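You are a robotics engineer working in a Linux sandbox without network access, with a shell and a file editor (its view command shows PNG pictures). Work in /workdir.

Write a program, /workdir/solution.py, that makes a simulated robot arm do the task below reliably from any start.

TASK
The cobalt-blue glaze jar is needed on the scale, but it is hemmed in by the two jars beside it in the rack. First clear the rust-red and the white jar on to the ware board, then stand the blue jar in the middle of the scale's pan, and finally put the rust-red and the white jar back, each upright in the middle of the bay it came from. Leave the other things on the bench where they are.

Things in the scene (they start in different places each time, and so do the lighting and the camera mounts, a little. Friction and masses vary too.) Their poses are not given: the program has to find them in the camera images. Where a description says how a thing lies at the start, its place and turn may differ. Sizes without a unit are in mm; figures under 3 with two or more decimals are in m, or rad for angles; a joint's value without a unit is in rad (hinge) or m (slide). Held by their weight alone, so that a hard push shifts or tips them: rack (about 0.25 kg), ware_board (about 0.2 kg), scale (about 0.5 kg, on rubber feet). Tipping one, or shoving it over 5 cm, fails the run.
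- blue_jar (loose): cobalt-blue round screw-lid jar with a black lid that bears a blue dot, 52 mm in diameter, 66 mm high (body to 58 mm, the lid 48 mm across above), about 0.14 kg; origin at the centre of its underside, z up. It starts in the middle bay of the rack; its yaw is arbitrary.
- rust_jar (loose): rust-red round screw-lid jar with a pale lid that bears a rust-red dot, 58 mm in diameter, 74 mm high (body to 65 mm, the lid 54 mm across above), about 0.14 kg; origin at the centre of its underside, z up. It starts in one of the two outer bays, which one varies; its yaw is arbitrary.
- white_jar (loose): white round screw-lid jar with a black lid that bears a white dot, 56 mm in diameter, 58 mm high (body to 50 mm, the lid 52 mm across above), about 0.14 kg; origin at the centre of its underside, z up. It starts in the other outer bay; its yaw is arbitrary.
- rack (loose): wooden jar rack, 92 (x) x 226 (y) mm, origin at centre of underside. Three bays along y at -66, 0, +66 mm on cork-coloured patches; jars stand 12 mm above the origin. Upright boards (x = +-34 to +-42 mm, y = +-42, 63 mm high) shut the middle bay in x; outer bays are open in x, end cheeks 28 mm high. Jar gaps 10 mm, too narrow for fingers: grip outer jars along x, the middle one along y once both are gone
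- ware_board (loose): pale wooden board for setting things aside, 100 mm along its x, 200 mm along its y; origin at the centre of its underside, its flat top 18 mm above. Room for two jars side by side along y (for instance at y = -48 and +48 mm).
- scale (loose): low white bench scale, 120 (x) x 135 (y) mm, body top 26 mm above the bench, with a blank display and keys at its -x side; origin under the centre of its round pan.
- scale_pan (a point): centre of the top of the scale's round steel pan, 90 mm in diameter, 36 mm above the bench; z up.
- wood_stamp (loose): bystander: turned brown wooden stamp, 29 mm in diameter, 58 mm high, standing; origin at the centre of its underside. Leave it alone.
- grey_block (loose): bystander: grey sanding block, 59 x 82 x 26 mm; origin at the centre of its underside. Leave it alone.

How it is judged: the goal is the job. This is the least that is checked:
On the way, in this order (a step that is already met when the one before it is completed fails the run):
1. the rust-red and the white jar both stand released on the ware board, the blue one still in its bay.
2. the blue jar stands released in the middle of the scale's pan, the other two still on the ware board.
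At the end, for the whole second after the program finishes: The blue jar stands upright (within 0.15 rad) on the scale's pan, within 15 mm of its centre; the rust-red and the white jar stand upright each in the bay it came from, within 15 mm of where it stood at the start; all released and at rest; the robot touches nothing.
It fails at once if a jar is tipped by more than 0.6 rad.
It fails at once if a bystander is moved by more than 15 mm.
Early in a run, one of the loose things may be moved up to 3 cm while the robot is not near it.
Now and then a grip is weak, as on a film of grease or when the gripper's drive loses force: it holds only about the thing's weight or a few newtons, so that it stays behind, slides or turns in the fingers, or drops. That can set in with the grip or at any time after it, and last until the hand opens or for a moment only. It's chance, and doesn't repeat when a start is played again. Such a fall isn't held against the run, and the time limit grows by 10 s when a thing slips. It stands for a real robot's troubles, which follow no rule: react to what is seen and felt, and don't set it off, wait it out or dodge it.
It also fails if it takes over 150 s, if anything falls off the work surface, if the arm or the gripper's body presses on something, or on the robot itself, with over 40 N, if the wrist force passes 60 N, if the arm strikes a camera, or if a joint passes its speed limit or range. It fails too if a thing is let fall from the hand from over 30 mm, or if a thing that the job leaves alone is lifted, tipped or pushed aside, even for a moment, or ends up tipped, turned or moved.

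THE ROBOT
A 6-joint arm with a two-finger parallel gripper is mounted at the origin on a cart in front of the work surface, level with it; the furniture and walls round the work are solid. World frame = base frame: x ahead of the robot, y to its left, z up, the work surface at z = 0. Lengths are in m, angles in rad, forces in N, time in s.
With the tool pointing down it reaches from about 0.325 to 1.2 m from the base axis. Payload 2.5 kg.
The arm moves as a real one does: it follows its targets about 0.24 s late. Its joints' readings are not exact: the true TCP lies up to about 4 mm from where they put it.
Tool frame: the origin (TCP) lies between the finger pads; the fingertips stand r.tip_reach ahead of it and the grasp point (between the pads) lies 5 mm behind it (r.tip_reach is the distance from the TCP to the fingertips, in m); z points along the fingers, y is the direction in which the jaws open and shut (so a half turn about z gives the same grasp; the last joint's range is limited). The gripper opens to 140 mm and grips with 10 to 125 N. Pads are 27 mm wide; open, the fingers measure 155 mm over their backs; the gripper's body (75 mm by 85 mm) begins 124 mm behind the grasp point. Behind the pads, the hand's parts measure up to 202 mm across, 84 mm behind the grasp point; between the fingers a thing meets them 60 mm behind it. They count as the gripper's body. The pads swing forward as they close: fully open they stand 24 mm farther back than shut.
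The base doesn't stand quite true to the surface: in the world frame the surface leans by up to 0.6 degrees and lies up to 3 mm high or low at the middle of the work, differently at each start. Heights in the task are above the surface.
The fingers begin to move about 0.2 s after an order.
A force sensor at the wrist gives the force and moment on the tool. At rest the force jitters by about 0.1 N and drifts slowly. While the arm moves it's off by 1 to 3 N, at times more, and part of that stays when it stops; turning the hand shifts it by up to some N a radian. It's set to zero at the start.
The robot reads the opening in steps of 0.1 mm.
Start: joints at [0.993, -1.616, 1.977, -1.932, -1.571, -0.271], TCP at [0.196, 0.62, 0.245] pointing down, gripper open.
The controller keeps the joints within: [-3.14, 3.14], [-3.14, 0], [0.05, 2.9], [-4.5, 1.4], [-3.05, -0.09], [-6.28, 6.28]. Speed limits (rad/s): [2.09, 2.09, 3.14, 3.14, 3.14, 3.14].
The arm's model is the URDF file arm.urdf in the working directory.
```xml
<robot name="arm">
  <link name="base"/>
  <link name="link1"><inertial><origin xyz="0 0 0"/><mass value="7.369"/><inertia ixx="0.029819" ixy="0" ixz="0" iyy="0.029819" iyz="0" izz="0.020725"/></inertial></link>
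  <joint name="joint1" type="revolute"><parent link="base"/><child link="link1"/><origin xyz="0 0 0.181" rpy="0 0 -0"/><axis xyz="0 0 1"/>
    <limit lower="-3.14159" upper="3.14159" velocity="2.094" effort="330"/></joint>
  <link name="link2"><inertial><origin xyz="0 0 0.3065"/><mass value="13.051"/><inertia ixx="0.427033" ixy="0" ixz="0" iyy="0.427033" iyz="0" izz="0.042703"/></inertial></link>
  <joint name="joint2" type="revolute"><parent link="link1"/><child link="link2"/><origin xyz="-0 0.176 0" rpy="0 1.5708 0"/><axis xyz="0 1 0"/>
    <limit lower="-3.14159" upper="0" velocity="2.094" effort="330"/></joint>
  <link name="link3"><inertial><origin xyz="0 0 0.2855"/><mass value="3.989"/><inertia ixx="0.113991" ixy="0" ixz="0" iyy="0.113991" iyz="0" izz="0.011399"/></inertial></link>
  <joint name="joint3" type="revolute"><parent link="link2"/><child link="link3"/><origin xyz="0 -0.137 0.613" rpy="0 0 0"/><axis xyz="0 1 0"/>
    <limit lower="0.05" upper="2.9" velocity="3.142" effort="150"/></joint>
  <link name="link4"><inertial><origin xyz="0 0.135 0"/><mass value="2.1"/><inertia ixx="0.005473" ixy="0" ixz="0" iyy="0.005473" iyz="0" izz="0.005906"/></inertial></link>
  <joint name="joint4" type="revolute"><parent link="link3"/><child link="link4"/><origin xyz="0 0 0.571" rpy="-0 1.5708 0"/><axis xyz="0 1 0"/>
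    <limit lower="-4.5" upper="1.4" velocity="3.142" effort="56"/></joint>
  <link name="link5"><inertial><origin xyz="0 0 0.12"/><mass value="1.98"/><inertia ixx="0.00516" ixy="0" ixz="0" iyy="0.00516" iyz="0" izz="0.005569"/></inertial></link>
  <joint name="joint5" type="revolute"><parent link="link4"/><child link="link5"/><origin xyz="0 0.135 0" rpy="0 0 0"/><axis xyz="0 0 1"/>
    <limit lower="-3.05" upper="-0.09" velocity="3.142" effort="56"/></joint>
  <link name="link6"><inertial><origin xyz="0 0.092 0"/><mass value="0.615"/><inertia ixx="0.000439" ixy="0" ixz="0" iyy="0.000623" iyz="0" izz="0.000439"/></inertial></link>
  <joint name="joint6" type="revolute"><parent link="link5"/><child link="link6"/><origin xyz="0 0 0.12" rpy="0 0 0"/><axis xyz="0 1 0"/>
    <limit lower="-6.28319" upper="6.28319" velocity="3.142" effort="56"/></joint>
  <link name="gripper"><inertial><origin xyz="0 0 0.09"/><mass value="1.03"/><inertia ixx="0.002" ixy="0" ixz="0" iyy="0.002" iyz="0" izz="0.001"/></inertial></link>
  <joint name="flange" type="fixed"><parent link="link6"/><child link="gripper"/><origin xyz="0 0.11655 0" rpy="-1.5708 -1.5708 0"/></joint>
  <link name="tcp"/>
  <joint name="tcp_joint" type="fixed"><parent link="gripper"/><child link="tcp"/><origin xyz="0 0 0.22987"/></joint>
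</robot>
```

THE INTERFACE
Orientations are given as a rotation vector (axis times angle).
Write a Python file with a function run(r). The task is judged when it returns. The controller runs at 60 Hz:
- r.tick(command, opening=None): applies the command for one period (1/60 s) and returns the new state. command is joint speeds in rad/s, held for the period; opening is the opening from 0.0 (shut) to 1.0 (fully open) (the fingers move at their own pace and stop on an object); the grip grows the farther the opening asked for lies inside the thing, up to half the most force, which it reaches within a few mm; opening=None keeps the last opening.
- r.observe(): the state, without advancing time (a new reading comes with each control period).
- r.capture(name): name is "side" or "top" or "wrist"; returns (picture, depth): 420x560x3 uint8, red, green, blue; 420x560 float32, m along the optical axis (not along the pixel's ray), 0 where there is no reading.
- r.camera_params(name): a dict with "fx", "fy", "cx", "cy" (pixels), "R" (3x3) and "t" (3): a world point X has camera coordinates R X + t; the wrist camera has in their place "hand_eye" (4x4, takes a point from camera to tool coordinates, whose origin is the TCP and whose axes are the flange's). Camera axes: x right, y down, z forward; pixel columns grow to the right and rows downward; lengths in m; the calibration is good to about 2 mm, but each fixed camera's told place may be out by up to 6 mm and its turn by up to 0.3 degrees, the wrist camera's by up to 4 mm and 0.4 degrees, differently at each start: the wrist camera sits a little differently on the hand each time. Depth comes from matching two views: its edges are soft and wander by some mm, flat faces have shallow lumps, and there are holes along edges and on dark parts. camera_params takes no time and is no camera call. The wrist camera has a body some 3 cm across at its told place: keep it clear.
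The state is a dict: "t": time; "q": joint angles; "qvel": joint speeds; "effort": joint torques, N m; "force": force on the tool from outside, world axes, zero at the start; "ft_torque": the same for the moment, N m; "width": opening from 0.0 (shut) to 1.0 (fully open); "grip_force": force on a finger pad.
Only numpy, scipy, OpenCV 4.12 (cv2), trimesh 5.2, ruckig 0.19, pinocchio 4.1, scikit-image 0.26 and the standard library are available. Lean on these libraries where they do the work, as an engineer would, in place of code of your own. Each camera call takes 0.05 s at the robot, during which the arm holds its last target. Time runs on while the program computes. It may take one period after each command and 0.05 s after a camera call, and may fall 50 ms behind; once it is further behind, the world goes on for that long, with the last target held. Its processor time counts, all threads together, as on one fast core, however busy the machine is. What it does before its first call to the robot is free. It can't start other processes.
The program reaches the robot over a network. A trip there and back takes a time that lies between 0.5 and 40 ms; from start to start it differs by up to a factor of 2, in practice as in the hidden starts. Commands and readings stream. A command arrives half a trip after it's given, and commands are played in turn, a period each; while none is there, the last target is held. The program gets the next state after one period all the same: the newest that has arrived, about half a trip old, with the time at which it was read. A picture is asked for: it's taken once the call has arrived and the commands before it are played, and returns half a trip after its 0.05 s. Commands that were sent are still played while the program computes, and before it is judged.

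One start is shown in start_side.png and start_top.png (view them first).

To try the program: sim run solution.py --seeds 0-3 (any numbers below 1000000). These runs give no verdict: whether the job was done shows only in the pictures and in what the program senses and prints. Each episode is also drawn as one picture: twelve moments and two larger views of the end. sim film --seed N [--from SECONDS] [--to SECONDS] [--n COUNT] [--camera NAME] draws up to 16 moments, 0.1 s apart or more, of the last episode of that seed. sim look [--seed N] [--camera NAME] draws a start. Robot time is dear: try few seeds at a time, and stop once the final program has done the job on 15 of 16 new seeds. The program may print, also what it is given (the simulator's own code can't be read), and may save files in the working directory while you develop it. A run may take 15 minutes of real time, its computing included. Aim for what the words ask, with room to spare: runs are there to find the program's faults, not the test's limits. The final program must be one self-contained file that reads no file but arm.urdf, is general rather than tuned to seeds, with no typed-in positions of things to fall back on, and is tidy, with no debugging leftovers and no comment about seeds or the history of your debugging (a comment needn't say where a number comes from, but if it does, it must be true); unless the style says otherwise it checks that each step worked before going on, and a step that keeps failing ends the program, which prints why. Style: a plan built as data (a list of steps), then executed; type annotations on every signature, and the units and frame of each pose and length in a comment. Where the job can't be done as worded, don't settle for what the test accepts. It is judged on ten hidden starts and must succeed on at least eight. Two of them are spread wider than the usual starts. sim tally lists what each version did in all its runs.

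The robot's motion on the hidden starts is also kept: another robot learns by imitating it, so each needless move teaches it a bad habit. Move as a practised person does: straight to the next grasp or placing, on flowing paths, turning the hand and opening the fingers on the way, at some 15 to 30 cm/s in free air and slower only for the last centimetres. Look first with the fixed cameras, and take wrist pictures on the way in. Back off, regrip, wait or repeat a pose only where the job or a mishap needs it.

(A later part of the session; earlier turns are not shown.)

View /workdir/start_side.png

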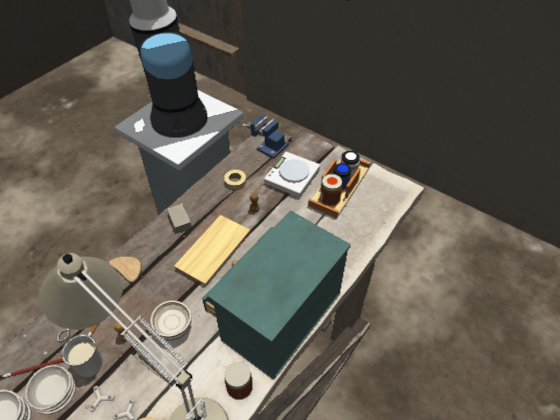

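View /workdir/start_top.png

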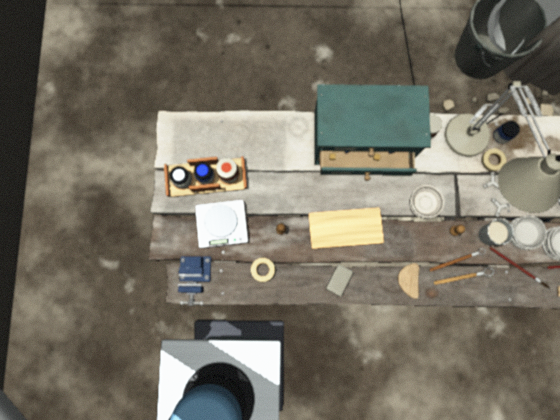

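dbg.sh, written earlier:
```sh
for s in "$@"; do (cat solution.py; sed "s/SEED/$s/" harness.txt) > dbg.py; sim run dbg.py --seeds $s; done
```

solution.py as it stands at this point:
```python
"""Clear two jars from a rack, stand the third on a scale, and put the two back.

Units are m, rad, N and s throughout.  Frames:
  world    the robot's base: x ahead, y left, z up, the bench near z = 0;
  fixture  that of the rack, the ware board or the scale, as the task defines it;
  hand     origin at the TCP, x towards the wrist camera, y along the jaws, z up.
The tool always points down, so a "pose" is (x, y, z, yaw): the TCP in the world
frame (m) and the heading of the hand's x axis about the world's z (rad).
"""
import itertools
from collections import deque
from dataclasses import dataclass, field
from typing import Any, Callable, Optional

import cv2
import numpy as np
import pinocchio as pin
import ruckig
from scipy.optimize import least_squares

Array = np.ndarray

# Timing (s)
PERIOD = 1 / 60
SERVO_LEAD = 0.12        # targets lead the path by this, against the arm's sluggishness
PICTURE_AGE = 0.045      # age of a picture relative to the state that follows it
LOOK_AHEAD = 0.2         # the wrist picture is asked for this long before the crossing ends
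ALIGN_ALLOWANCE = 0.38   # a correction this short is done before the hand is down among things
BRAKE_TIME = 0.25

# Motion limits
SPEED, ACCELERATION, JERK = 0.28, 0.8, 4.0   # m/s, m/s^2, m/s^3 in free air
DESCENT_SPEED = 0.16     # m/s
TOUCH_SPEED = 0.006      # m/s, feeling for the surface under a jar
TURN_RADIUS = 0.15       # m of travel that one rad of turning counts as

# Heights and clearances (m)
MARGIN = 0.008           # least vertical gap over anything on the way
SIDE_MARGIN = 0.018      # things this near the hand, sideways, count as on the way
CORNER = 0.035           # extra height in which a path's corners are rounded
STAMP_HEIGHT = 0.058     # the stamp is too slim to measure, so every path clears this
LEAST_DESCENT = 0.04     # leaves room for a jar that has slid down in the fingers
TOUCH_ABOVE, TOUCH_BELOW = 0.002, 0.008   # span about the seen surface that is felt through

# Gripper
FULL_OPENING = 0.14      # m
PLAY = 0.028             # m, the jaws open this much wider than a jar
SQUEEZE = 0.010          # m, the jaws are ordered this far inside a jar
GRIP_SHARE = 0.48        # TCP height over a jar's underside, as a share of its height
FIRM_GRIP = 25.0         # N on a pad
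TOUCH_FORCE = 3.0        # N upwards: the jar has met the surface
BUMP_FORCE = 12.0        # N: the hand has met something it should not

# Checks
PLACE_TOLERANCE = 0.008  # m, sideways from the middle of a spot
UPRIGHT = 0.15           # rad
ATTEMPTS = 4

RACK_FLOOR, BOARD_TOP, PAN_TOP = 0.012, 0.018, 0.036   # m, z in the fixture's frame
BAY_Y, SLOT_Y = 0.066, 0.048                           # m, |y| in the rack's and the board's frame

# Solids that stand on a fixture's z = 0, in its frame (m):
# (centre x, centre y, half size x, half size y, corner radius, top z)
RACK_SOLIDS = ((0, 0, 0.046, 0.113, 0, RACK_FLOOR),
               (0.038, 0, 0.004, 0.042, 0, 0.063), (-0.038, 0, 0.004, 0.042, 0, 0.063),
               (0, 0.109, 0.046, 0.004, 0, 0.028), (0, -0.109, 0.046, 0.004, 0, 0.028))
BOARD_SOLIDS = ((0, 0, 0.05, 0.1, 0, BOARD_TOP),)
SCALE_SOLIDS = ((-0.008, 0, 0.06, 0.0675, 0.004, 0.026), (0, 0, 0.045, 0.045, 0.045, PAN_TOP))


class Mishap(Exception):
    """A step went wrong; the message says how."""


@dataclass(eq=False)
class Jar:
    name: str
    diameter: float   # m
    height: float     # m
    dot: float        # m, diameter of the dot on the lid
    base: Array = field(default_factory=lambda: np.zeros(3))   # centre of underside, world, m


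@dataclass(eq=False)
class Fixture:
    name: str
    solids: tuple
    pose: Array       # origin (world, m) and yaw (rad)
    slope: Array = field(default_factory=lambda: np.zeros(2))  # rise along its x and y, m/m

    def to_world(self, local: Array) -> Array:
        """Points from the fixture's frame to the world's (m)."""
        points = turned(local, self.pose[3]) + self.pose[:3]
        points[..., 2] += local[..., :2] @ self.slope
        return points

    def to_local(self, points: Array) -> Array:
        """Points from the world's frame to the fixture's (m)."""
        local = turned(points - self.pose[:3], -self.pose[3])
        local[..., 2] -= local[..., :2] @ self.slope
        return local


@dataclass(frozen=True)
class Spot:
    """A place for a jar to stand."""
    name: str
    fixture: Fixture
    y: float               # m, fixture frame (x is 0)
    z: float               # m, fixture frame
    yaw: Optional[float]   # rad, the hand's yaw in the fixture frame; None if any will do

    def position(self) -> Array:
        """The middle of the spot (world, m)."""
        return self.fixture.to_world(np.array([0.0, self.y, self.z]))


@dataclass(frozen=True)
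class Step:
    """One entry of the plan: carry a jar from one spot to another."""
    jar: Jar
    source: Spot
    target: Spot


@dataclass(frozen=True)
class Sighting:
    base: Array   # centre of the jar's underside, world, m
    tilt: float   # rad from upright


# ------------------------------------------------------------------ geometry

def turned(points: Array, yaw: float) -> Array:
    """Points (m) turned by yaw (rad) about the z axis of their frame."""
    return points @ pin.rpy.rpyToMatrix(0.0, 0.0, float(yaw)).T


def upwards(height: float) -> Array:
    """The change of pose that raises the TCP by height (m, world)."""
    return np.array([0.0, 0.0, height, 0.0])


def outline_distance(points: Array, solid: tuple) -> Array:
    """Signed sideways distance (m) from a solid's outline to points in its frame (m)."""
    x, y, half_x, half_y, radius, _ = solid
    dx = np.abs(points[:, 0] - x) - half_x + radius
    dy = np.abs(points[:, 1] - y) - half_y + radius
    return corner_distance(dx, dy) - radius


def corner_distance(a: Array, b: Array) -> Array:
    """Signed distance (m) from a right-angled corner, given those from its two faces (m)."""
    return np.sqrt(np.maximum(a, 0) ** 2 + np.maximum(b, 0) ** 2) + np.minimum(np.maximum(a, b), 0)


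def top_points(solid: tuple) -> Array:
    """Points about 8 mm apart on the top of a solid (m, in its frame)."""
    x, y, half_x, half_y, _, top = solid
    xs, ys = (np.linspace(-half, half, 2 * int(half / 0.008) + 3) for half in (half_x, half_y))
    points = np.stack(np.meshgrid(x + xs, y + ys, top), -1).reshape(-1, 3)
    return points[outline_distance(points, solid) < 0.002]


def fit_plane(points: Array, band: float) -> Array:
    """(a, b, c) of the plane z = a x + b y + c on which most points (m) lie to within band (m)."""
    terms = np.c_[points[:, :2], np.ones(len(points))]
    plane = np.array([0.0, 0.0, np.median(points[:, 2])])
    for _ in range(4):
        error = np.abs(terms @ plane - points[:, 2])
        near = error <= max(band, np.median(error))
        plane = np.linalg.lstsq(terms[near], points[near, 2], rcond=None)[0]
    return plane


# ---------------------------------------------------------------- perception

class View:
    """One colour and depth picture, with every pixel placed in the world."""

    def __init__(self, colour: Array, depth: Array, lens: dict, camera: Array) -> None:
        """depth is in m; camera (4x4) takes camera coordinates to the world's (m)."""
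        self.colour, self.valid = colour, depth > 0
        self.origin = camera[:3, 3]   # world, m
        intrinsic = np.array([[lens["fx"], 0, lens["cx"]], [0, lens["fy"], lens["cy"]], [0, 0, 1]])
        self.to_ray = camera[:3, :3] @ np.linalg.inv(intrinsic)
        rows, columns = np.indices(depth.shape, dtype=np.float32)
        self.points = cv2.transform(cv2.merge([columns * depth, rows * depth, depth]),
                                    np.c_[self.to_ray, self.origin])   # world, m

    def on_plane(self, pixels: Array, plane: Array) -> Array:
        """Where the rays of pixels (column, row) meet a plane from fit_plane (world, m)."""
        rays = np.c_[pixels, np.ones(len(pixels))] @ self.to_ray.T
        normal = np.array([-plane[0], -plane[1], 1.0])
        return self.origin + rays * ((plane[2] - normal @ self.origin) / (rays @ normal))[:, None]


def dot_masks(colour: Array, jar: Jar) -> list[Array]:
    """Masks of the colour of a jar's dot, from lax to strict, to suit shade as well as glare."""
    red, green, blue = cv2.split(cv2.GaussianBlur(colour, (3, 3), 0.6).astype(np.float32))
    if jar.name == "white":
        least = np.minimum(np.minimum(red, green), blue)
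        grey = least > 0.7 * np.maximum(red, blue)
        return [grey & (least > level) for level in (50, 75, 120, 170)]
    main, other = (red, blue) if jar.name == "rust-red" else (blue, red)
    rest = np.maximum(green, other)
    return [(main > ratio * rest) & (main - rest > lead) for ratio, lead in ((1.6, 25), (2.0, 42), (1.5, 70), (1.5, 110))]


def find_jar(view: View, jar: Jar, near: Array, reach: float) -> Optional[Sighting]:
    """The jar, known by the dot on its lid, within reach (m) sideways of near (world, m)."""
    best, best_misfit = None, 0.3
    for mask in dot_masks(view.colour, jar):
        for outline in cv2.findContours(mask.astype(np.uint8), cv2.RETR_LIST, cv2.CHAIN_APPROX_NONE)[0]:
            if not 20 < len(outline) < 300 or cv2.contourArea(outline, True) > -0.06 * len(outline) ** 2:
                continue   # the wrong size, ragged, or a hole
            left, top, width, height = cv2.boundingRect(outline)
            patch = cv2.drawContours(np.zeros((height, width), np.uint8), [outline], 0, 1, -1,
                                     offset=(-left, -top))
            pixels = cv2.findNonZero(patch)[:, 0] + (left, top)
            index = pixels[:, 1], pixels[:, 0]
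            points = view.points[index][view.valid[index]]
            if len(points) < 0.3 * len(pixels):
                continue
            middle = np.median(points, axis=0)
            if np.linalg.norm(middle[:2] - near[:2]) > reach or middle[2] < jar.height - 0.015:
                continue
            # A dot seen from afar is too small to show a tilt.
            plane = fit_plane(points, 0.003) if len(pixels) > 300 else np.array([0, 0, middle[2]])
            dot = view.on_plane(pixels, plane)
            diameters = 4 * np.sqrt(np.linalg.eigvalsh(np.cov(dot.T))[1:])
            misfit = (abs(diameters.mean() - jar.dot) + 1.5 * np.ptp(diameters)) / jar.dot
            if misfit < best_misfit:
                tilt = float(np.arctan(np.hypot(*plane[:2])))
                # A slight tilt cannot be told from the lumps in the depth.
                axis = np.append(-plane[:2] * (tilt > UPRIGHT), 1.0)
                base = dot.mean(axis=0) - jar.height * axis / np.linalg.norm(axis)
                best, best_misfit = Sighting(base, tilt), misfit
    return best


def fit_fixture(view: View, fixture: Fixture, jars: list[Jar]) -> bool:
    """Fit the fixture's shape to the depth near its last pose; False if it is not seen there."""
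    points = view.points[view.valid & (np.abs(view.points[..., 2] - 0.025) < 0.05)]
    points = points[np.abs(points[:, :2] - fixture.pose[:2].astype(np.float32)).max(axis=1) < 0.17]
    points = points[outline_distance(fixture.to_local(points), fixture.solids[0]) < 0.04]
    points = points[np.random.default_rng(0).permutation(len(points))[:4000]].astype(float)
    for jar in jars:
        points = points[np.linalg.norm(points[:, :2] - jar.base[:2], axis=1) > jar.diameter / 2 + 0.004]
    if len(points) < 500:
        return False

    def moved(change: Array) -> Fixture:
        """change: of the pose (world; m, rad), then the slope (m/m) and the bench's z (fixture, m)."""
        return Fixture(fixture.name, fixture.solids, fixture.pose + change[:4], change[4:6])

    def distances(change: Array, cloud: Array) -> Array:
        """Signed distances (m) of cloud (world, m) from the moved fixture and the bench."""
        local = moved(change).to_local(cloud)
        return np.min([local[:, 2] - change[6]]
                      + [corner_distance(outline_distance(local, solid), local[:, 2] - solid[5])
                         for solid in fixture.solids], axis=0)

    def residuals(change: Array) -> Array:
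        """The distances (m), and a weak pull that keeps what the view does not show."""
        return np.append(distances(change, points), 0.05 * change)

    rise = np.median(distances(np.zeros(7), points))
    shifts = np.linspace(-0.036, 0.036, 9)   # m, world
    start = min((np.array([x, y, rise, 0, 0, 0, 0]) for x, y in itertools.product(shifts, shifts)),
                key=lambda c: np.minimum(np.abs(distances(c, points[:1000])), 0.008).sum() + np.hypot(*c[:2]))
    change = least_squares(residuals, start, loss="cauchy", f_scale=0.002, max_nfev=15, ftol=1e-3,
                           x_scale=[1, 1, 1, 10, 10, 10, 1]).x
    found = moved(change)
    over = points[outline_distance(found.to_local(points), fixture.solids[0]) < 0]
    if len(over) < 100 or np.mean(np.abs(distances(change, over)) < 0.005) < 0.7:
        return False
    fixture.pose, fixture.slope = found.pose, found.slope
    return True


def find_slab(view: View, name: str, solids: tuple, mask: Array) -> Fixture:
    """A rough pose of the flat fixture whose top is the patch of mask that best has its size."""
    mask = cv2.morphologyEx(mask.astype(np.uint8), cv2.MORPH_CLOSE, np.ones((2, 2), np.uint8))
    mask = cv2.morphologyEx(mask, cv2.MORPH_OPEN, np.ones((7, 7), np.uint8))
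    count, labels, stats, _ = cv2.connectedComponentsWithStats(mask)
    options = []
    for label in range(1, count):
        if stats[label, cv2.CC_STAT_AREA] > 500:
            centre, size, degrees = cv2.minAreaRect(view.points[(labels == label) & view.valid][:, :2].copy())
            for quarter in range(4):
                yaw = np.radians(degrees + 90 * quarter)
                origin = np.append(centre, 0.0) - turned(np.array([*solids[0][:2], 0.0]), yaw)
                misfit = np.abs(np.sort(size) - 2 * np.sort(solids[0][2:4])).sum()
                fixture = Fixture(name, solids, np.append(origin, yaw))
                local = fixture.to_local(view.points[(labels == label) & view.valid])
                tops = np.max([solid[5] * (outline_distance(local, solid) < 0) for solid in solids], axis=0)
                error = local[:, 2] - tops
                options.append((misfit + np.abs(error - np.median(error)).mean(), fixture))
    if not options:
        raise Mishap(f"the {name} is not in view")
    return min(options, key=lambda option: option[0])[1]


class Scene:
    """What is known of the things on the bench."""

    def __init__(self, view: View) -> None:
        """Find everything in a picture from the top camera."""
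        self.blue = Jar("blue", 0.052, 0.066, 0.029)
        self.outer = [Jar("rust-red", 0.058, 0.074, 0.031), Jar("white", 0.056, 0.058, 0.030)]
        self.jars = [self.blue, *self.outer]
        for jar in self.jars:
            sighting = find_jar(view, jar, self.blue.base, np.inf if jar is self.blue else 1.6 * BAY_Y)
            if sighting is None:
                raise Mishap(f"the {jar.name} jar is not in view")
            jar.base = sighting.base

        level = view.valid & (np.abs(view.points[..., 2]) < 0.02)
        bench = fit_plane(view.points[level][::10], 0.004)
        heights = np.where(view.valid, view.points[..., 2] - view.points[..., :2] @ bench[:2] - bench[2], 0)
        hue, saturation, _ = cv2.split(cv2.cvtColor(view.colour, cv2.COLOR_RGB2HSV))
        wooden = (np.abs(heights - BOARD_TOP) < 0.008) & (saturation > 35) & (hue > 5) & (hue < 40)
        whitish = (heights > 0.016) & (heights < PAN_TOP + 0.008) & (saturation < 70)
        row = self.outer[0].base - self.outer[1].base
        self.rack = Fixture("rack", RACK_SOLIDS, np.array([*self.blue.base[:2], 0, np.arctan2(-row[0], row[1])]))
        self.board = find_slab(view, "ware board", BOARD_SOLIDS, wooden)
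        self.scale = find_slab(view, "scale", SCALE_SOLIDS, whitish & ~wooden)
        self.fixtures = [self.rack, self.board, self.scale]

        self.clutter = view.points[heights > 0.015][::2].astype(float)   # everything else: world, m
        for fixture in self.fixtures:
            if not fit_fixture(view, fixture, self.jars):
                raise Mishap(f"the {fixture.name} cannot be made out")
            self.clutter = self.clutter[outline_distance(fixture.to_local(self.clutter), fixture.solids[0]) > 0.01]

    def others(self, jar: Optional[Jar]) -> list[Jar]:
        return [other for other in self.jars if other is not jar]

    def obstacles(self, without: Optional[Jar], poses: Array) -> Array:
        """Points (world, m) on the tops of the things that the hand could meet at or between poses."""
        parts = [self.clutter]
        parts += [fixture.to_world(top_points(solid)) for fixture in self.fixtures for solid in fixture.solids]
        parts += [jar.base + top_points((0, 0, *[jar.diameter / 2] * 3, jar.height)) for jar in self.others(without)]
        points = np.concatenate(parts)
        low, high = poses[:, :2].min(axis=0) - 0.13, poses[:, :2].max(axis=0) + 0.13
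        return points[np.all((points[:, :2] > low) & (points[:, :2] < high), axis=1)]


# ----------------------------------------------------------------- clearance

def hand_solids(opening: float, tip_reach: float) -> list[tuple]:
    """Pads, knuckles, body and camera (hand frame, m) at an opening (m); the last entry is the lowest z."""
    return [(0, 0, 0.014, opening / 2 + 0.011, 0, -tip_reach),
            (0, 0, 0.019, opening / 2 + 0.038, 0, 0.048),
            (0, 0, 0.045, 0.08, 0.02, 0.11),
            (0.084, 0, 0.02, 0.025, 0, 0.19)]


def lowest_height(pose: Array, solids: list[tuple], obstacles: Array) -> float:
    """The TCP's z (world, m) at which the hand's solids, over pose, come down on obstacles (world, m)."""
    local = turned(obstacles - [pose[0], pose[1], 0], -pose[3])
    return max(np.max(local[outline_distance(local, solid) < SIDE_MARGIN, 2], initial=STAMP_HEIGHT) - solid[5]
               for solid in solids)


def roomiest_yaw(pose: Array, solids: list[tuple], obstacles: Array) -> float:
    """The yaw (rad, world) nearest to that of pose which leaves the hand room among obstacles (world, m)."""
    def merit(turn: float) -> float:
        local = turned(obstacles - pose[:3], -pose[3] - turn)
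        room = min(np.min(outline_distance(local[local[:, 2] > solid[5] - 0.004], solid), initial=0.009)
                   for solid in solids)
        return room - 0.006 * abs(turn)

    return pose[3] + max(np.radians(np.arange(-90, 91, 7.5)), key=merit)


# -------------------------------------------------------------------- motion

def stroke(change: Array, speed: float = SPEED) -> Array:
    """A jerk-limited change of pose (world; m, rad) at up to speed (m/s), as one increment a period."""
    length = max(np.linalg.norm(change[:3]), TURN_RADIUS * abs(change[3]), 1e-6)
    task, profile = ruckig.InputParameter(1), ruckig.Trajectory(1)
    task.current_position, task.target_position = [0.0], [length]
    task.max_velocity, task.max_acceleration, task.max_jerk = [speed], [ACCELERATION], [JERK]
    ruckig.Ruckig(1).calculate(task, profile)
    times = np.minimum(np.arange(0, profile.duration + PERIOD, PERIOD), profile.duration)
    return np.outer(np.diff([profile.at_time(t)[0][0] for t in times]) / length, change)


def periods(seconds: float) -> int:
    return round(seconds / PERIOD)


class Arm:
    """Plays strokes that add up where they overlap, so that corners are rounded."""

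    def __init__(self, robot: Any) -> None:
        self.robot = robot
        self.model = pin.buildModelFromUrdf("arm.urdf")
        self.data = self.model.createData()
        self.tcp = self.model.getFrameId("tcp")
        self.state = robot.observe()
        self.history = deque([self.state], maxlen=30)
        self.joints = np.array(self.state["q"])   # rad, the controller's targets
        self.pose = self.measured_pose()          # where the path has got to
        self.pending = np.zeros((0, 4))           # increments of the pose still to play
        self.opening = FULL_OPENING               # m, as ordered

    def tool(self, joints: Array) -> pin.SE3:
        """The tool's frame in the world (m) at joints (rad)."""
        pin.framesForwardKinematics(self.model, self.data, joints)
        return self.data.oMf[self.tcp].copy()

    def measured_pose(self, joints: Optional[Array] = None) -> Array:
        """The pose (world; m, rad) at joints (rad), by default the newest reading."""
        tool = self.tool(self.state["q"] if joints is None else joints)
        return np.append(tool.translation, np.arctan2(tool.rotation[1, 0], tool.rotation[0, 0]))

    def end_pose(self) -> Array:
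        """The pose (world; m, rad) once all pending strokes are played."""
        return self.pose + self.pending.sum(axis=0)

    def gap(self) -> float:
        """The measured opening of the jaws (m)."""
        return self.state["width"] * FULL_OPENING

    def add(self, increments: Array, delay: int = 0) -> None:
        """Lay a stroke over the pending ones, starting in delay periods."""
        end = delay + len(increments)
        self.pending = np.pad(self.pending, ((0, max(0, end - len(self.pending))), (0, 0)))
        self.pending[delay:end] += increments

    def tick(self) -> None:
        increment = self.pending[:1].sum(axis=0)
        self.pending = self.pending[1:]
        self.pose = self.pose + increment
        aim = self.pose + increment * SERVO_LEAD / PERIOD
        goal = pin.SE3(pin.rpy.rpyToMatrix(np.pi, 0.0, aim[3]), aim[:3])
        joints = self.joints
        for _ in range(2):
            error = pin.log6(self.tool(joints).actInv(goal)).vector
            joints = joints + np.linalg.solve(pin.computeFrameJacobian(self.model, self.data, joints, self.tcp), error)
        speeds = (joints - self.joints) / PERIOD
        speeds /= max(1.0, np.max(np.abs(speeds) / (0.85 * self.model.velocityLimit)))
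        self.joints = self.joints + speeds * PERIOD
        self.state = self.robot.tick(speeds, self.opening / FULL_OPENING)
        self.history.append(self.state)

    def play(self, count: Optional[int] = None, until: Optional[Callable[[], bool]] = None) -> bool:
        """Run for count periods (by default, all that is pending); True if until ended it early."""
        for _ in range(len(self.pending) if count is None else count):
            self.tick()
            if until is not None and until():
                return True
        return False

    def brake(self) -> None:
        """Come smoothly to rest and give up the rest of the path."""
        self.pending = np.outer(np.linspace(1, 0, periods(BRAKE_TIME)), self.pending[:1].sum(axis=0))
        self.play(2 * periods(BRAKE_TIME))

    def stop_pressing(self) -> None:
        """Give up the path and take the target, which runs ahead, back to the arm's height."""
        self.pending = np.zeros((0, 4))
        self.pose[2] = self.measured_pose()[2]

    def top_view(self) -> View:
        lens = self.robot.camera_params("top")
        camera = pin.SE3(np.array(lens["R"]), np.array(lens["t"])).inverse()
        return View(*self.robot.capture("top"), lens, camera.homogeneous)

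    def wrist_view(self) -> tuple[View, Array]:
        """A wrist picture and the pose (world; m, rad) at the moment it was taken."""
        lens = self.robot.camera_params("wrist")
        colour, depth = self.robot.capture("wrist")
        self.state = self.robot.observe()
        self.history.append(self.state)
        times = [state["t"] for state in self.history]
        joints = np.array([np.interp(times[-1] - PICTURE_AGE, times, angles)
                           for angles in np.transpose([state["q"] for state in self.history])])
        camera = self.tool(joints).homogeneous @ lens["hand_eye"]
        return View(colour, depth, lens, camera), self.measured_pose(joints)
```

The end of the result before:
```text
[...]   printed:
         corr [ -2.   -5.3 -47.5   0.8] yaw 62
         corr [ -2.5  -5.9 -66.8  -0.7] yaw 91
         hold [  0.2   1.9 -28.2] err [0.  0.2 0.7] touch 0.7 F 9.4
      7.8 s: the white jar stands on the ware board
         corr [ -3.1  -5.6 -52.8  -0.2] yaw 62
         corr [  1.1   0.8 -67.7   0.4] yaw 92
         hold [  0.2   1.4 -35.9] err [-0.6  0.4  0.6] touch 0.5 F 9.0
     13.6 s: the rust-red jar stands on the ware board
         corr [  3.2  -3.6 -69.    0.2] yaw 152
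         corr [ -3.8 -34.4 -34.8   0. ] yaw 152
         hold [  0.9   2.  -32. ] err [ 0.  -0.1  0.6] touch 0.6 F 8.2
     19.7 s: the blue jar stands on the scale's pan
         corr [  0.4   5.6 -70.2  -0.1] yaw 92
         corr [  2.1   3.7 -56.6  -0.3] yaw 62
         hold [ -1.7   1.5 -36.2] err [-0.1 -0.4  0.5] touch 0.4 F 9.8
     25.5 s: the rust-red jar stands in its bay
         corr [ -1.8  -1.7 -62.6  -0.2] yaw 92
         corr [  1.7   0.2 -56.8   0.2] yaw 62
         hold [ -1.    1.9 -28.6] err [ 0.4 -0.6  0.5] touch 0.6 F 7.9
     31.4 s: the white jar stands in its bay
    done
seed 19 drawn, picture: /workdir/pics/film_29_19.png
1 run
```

```bash
cd /workdir; python3 - <<'E'
s=open('solution.py').read()
def rep(a,b):
    global s
    assert s.count(a)==1,a
    s=s.replace(a,b)
rep('''# centre of underside, world, m
''','''# centre of underside, world, m
    axis: Array = field(default_factory=lambda: np.eye(3)[2])  # unit vector towards the lid, world

    def lean(self) -> float:
        """Its angle from upright (rad)."""
        return float(np.arccos(self.axis[2]))
''')
rep("    tilt: float   # rad from upright","    axis: Array   # unit vector towards the lid, world")
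rep('''                tilt = float(np.arctan(np.hypot(*plane[:2])))
                # A slight tilt cannot be told from the lumps in the depth.
                axis = np.append(-plane[:2] * (tilt > UPRIGHT), 1.0)
                base = dot.mean(axis=0) - jar.height * axis / np.linalg.norm(axis)
                best, best_misfit = Sighting(base, tilt), misfit
''','''                axis = np.append(-plane[:2] * (np.hypot(*plane[:2]) > UPRIGHT), 1.0)
                axis /= np.linalg.norm(axis)
                best, best_misfit = Sighting(dot.mean(axis=0) - jar.height * axis, axis), misfit
''')
rep("UPRIGHT = 0.15           # rad","UPRIGHT = 0.08           # rad, a jar that seems to lean less counts as upright")
rep('''        arm.opening = jar.diameter - SQUEEZE
        if not arm.play(periods(JAW_TIMEOUT), lambda: arm.state["grip_force"] > FIRM_GRIP):
            self.let_go(jar)
            raise Mishap("the grip is weak")
        self.held, self.hold = jar, np.array([0.0, 0.0, -GRIP_SHARE * jar.height])
''','''        if not any(self.grip(jar) for _ in range(2)):
            raise Mishap("the grip stays weak")
''')
rep('''    def grip_lost(''','''    def grip(self, jar: Jar) -> bool:
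        """Close the jaws on a jar; if the grip is not firm, open them again and return False."""
        self.arm.opening = jar.diameter - SQUEEZE
        if not self.arm.play(periods(JAW_TIMEOUT), lambda: self.arm.state["grip_force"] > FIRM_GRIP):
            self.let_go(jar)
            return False
        self.held, self.hold = jar, np.array([0.0, 0.0, -GRIP_SHARE * jar.height])
        return True

    def grip_lost(''')
rep("view, _ = self.look_at_held(jar)","view = self.look_at_held(jar)")
rep('''            _, sighting = self.look_at_held(jar)
            if sighting.base[2] > target.position()[2] + 0.004 + jar.diameter / 2 * np.sin(sighting.tilt):''','''            self.look_at_held(jar)
            if jar.base[2] - jar.diameter / 2 * np.sin(jar.lean()) > target.position()[2] + HEIGHT_TOLERANCE:''')
rep("goal[2]) > 0.004","goal[2]) > HEIGHT_TOLERANCE")
rep("PLACE_TOLERANCE = 0.008  # m, sideways from the middle of a spot","PLACE_TOLERANCE = 0.008  # m from the middle of a spot\nHEIGHT_TOLERANCE = 0.004 # m between where a surface is seen and where it is felt")
rep('''            if sighting is not None and sighting.tilt < UPRIGHT:
                jar.base = sighting.base
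''','''            if sighting is not None:
                jar.base, jar.axis = sighting.base, sighting.axis
''')
rep("those that are seen upright","those that are seen")
rep("-> tuple[View, Sighting]:","-> View:")
rep('''        jar.base, self.hold = sighting.base, turned(sighting.base - pose[:3], -pose[3])
        return view, sighting''','''        jar.base, jar.axis = sighting.base, sighting.axis
        self.hold = turned(jar.base - pose[:3], -pose[3])
        return view''')
rep("                jar.base = sighting.base\n","                jar.base, jar.axis = sighting.base, sighting.axis\n")
rep("< PLACE_TOLERANCE)","< PLACE_TOLERANCE) and jar.lean() < UPRIGHT")
a=s.index("        at_source =");b=s.index("        pose = np.append(position, yaw)")
s=s[:a]+'''        position = jar.base + GRIP_SHARE * jar.height * jar.axis
        if jar.lean() > UPRIGHT:   # jaws that close along the lean straighten it
            wanted = np.arctan2(jar.axis[1], jar.axis[0]) + np.pi / 2
        elif np.linalg.norm(jar.base[:2] - source.position()[:2]) < jar.diameter / 2:
            wanted = source.hand_yaw()
        else:
            wanted = None
        return np.append(position, self.choose_yaw(position, jar, wanted))

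    def release_pose(self, jar: Jar, target: Spot) -> Array:
        """The pose (world; m, rad) in which the held jar stands on the target."""
        yaw = self.choose_yaw(target.position() - [0.0, 0.0, self.hold[2]], jar, target.hand_yaw())
        return np.append(target.position() - turned(self.hold, yaw), yaw)

    def choose_yaw(self, position: Array, jar: Jar, wanted: Optional[float]) -> float:
        """The yaw for the open hand round a jar at position (world, m), near wanted if any (world, rad)."""
        yaw = self.arm.end_pose()[3]
        if wanted is not None:
            turn = (wanted - yaw + np.pi / 2) % np.pi - np.pi / 2
            yaw = yaw + turn if abs(turn) < np.pi / 6 else (wanted - LEAST_YAW) % np.pi + LEAST_YAW
'''+s[b:]
rep('''self.y, self.z]))
''','''self.y, self.z]))

    def hand_yaw(self) -> Optional[float]:
        """The yaw (world, rad) that the hand should have here, if it matters."""
        return None if self.yaw is None else self.fixture.pose[3] + self.yaw
''')
open('solution.py','w').write(s)
E
cat > inj.txt <<'E'

_run2=run
class Faulty:
    # FAULTS: {grip number: (delay s, duration s)}
    def __init__(s,r): s.r=r;s.n=0;s.on=False;s.t0=0;s.F=FAULTS
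    def __getattr__(s,k): return getattr(s.r,k)
    def tick(s,c,o):
        st=s.r.observe()
        if o>.55: s.on=False
        elif not s.on and st['grip_force']>20: s.on=True;s.n+=1;s.t0=st['t']
        if s.on and s.n in s.F and 0<=st['t']-s.t0-s.F[s.n][0]<s.F[s.n][1]: o=o+.0115/.14
        return s.r.tick(c,o)
def run(r): _run2(Faulty(r))
E
cat > inj.sh <<'E'
(cat solution.py; sed "s/SEED/$1/" harness.txt; sed "s/=FAULTS/=$2/" inj.txt) > injected.py; sim run injected.py --seeds $1
E
bash inj.sh 30 "{1:(0,.5),3:(.9,.07),4:(1.0,.4),7:(1.2,.4)}"; bash inj.sh 31 "{1:(1.1,.4),3:(.5,.4),5:(0,.5),8:(1.9,.4)}"
```

```text
seed 30: stopped at 25.72 s: the program stopped with an error, or used up its computing time (25.72 s, 0.18 s of it while the program computed)
  peaks (forces smoothed over 0.04 s; joint_speed as a share of its limit): {'wrist_N': 11.61, 'joint_speed': 0.57}
  printed:
    Traceback (most recent call last):
      File "/workdir/injected.py", line 806, in run
        def run(r): _run2(Faulty(r))
                    ~~~~~^^^^^^^^^^^
      File "/workdir/injected.py", line 793, in run
        finally: pickle.dump((L,C),open('data/run_30.pkl','wb'))
                 ~~~~~~~~~~~^^^^^^^^^^^^^^^^^^^^^^^^^^^^^^^^^^^^
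    OSError: [Errno 27] File too large
         corr [  8.1   5.1 -50.1   0.6] yaw 91
      5.0 s: white jar: it slipped from the fingers
         corr [  1.9  -0.8 -52.3  -0.5] yaw 91
         corr [  6.8   8.4 -67.   -0.8] yaw 84
         hold [ -0.6  -0.7 -28.6] err [-1.2 -0.1  0.3] touch 0.3 F 9.8
     10.5 s: the white jar stands on the ware board
         corr [  7.7   4.1 -56.    0.3] yaw 91
         corr [ -1.9   2.1 -19.8  -0.3] yaw 84
         hold [ -0.   -0.6 -83.5] err [-0.3 -0.4  0.3] touch 0.2 F 8.5
     16.0 s: the rust-red jar stands on the ware board
         corr [  0.6   0.  -68.4  -0.5] yaw 181
     20.4 s: blue jar: it slipped from the fingers
     23.4 s: blue jar: it cannot be seen standing anywhere near
     24.3 s: blue jar: it cannot be seen standing anywhere near
     25.1 s: blue jar: it cannot be seen standing anywhere near
    stopped: the blue jar could not be stood on the scale's pan in 4 attempts
seed 30 drawn, picture: /workdir/pics/film_30_30.png
1 run
seed 31: ran (12.85 s, 0.07 s of it while the program computed)
  peaks (forces smoothed over 0.04 s; joint_speed as a share of its limit): {'wrist_N': 11.88, 'joint_speed': 0.25}
  printed:
         corr [ -1.6   4.4 -62.9   1.4] yaw 98
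      6.2 s: rust-red jar: it slipped from the fingers
      9.2 s: rust-red jar: it cannot be seen standing anywhere near
     10.1 s: rust-red jar: it cannot be seen standing anywhere near
     11.0 s: rust-red jar: it cannot be seen standing anywhere near
    stopped: the rust-red jar could not be stood on the ware board in 4 attempts
seed 31 drawn, picture: /workdir/pics/film_31_31.png
1 run
```

```bash
cd /workdir; wc -l solution.py; sim film --seed 30 --from 19.9 --to 22 --n 12 --camera wrist;  sim film --seed 31 --from 5.8 --to 8 --n 12 --camera wrist
```

View /workdir/pics/film_30_30.png

View /workdir/pics/film_31_31.png

```text
778 solution.py
picture: /workdir/pics/part_0_30.png
picture: /workdir/pics/part_1_31.png
```

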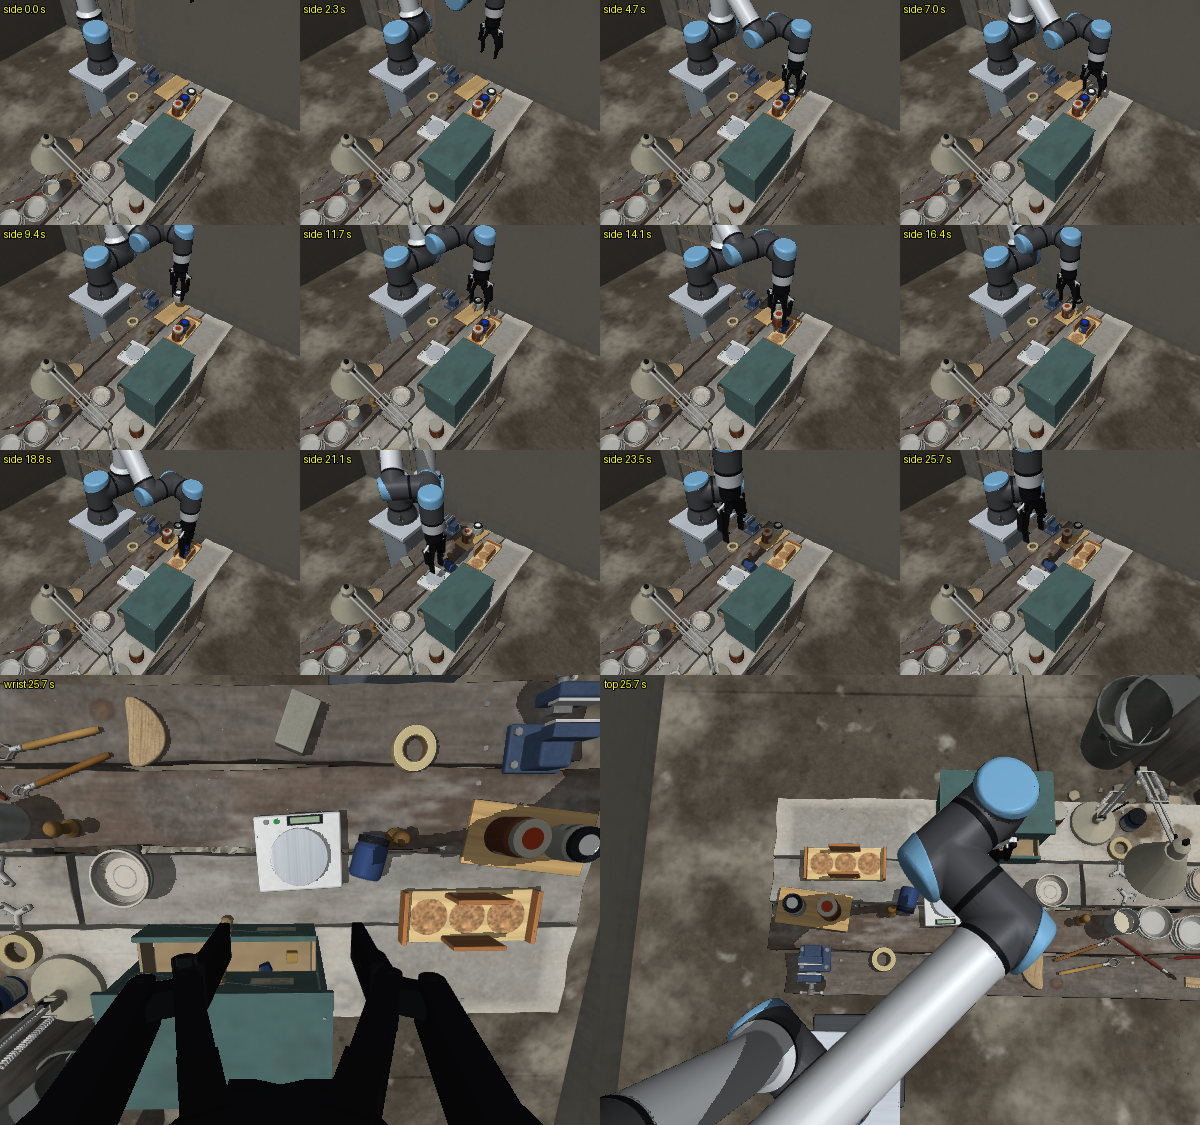

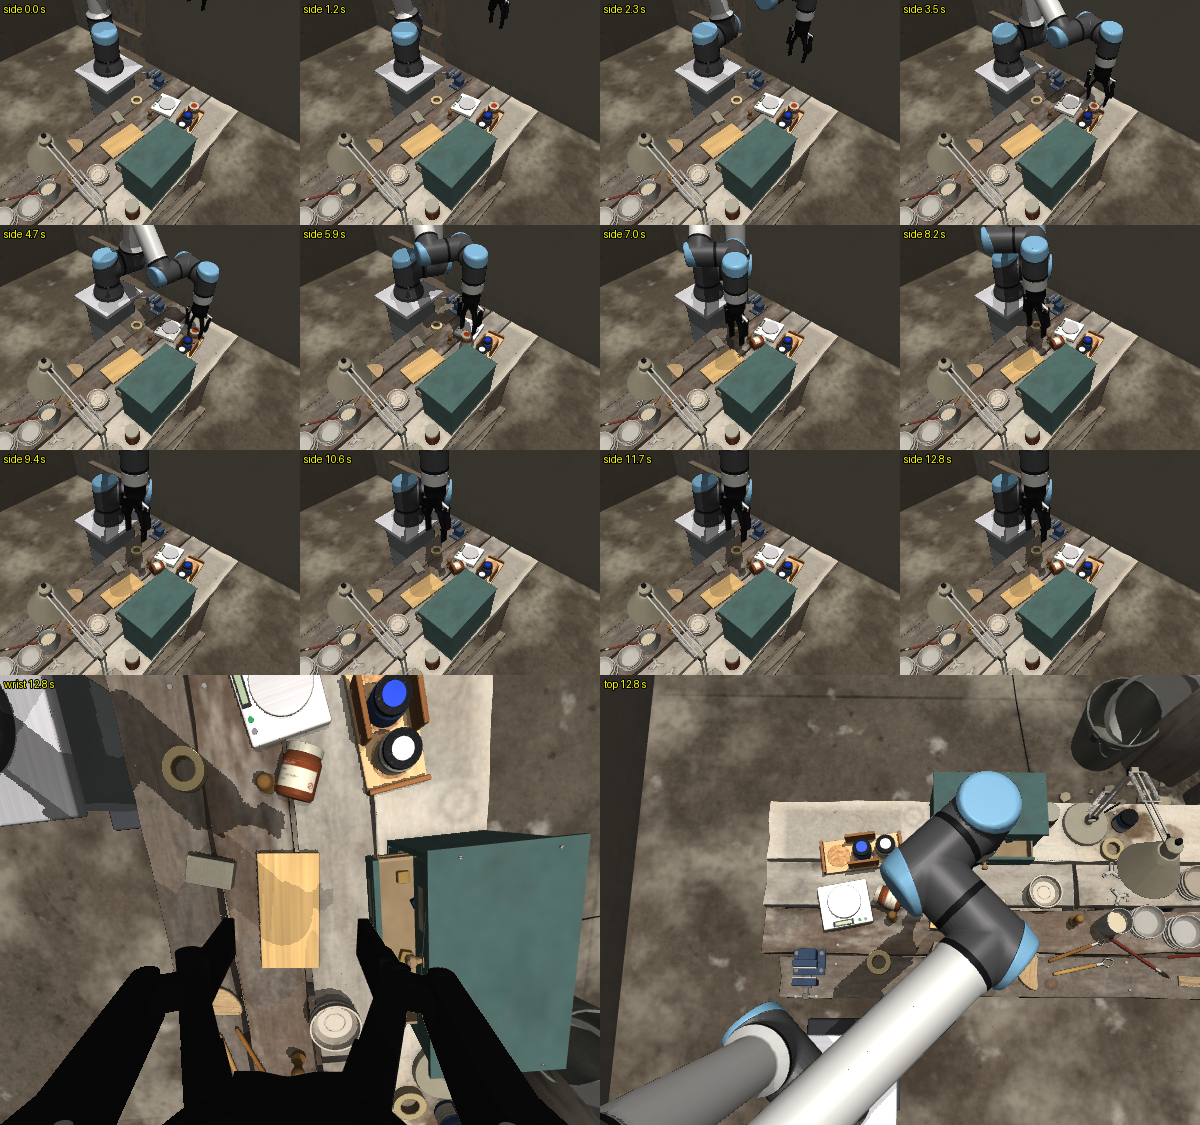

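```bash
cd /workdir; rm data/run_*; sed -i "s/v.__dict__,p/dict(v.__dict__,points=v.points.astype('f2')),p/" harness.txt; bash dbg.sh $(seq 40 49) > log1.txt; grep -vE "corr|stands|1 run|drawn|printed" log1.txt | cut -c1-150
```

```text
seed 40: ran (36.75 s, 0.26 s of it while the program computed)
  peaks (forces smoothed over 0.04 s; joint_speed as a share of its limit): {'wrist_N': 14.21, 'joint_speed': 0.65}
         hold [  0.9   2.2 -27. ] err [ 0.6 -0.1  2.2] touch 2.1 F 16.5
         hold [  0.9   1.7 -35.5] err [ 0.4 -0.1  2.2] touch 2.1 F 14.1
     17.0 s: blue jar: it slipped from the fingers
         hold [  1.1   2.2 -30.6] err [-0.1  0.2  2.1] touch 2.0 F 11.3
         hold [ -2.2   1.7 -34.8] err [ 0.2 -0.   2.1] touch 2.0 F 10.2
         hold [ -0.7   2.1 -28. ] err [0.4 0.1 2. ] touch 1.9 F 12.5
    done
seed 41: ran (35.63 s, 0.2 s of it while the program computed)
  peaks (forces smoothed over 0.04 s; joint_speed as a share of its limit): {'wrist_N': 12.25, 'joint_speed': 0.61}
         hold [  0.   -0.4 -29.1] err [ 0.1 -0.2 -0.3] touch -0.4 F 10.2
         hold [ -0.   -0.7 -36.7] err [-0.2 -0.1 -0.3] touch -0.3 F 10.4
         hold [  0.5  -1.4 -32.9] err [ 0.1 -1.3 -0.2] touch -0.3 F 7.9
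         hold [  0.9  -0.6 -36.7] err [-0.1  0.2 -0.6] touch -0.6 F 8.4
         hold [  0.2  -0.3 -28.8] err [ 0.3  0.  -0.5] touch -0.6 F 9.5
    done
seed 42: ran (38.28 s, 0.16 s of it while the program computed)
  peaks (forces smoothed over 0.04 s; joint_speed as a share of its limit): {'wrist_N': 10.65, 'joint_speed': 0.27}
         hold [ -0.3   1.  -35.9] err [0.3 0.2 1.3] touch 1.3 F 9.7
         hold [ -0.9   1.1 -28.3] err [0.1 0.2 0.7] touch 0.6 F 6.9
         hold [  0.7   0.5 -31.2] err [ 0.7 -1.3  0.5] touch 0.6 F 8.4
         hold [  1.    0.9 -35.3] err [ 0.  -0.3  1.2] touch 1.2 F 7.2
         hold [  0.4   1.1 -28.3] err [ 0.4 -0.4  1.2] touch 1.2 F 8.6
    done
seed 43: ran (35.44 s, 0.15 s of it while the program computed)
  peaks (forces smoothed over 0.04 s; joint_speed as a share of its limit): {'wrist_N': 12.36, 'joint_speed': 0.35}
         hold [  0.1  -0.5 -28.2] err [-0.1 -0.1  1.8] touch 1.7 F 10.4
         hold [ -0.6   0.1 -35.3] err [-0.  0.  1.] touch 1.0 F 7.4
         hold [ -0.1  -0.9 -31.3] err [-0.1  0.1  1.7] touch 1.6 F 11.4
         hold [  0.3  -0.6 -28. ] err [-0.2 -0.1  0.8] touch 0.8 F 8.0
         hold [  1.8   0.2 -35.1] err [ 0.2 -0.1  1.5] touch 1.4 F 10.5
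    done
seed 44: ran (34.11 s, 0.24 s of it while the program computed)
  peaks (forces smoothed over 0.04 s; joint_speed as a share of its limit): {'wrist_N': 14.41, 'joint_speed': 0.42}
         hold [  2.1   1.9 -27.5] err [ 0.1 -0.2  1.5] touch 1.5 F 13.1
         hold [ -0.5   2.2 -36. ] err [ 0.  -0.3  1.5] touch 1.4 F 11.7
         hold [  1.1   1.7 -32.2] err [-0.  -0.2  1.7] touch 1.7 F 11.2
         hold [  3.    2.  -27.8] err [0.5 0.1 0.7] touch 0.7 F 9.3
         hold [  3.    2.3 -35.4] err [ 0.5 -0.3  0.7] touch 0.7 F 9.1
    done
seed 45: ran (32.14 s, 0.27 s of it while the program computed)
  peaks (forces smoothed over 0.04 s; joint_speed as a share of its limit): {'wrist_N': 12.92, 'joint_speed': 0.68}
         hold [ -0.2  -0.2 -28.5] err [ 0.3 -0.3  1.3] touch 1.2 F 11.5
         hold [ -0.3  -0.7 -36.3] err [0.2 0.  0.4] touch 0.3 F 9.9
         hold [  0.7  -0.4 -32.2] err [0.6 0.4 1.3] touch 1.2 F 9.7
         hold [  0.2  -0.7 -36.2] err [ 0.1 -0.1  0.2] touch 0.1 F 9.0
         hold [  0.7  -0.2 -28.5] err [ 0.1 -0.2  0.3] touch 0.3 F 9.6
    done
seed 46: ran (35.33 s, 0.17 s of it while the program computed)
  peaks (forces smoothed over 0.04 s; joint_speed as a share of its limit): {'wrist_N': 10.54, 'joint_speed': 0.5}
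         hold [ -0.6  -0.1 -35.6] err [0.3 0.4 0.9] touch 1.0 F 9.0
         hold [  1.2   0.3 -28.8] err [0.7 0.8 1. ] touch 1.2 F 8.0
         hold [ -0.7  -0.3 -31.7] err [-0.3  0.8  1. ] touch 1.0 F 8.3
         hold [ -0.3  -0.1 -35.7] err [-0.  -0.3  0.9] touch 0.9 F 8.6
         hold [ -1.3  -0.1 -29. ] err [-0.3  0.   0.8] touch 0.8 F 7.9
    done
seed 47: ran (38.99 s, 0.06 s of it while the program computed)
  peaks (forces smoothed over 0.04 s; joint_speed as a share of its limit): {'wrist_N': 12.47, 'joint_speed': 0.44}
         hold [  0.8  -0.4 -28.5] err [-0.2  0.1  0.7] touch 0.6 F 9.1
         hold [ -1.6   0.2 -36.1] err [0.6 0.2 0.6] touch 0.6 F 7.5
     17.8 s: blue jar: it slipped from the fingers
         hold [  0.6  -0.3 -32.2] err [-0.2 -0.4  0.6] touch 0.5 F 9.7
         hold [  1.8  -0.4 -28.5] err [-0.4 -0.1  0.3] touch 0.3 F 8.4
         hold [  1.4   0.1 -36.2] err [-0.1 -0.3  0.4] touch 0.3 F 9.4
    done
seed 48: ran (35.18 s, 0.14 s of it while the program computed)
  peaks (forces smoothed over 0.04 s; joint_speed as a share of its limit): {'wrist_N': 13.96, 'joint_speed': 0.64}
         hold [  0.6   1.7 -34.7] err [ 0.5 -0.1  1.1] touch 1.1 F 10.5
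         hold [  0.8   2.1 -27.2] err [ 0.3 -0.   1.3] touch 1.1 F 11.9
         hold [ -0.4   2.1 -31.8] err [-0.   0.4  1.9] touch 1.8 F 10.4
         hold [ -1.    2.  -28.2] err [0.1 0.  1.8] touch 1.6 F 11.3
         hold [ -1.3   1.7 -35.1] err [ 0.3 -0.1  1.9] touch 1.8 F 12.2
    done
seed 49: ran (36.21 s, 0.12 s of it while the program computed)
  peaks (forces smoothed over 0.04 s; joint_speed as a share of its limit): {'wrist_N': 11.6, 'joint_speed': 0.26}
         hold [  1.7  -2.2 -27.4] err [-1.   0.2  1.3] touch 1.3 F 10.5
         hold [ -1.2  -2.4 -36. ] err [-0.7  0.3  1.2] touch 1.2 F 7.5
         hold [  1.5  -1.1 -31.4] err [-0.1  1.2  0.7] touch 0.6 F 9.6
         hold [  2.8  -2.4 -27.8] err [-0.4 -0.   0.5] touch 0.5 F 7.7
         hold [  2.3  -2.3 -35.4] err [-0.2 -0.2  1.2] touch 1.2 F 8.7
    done
```

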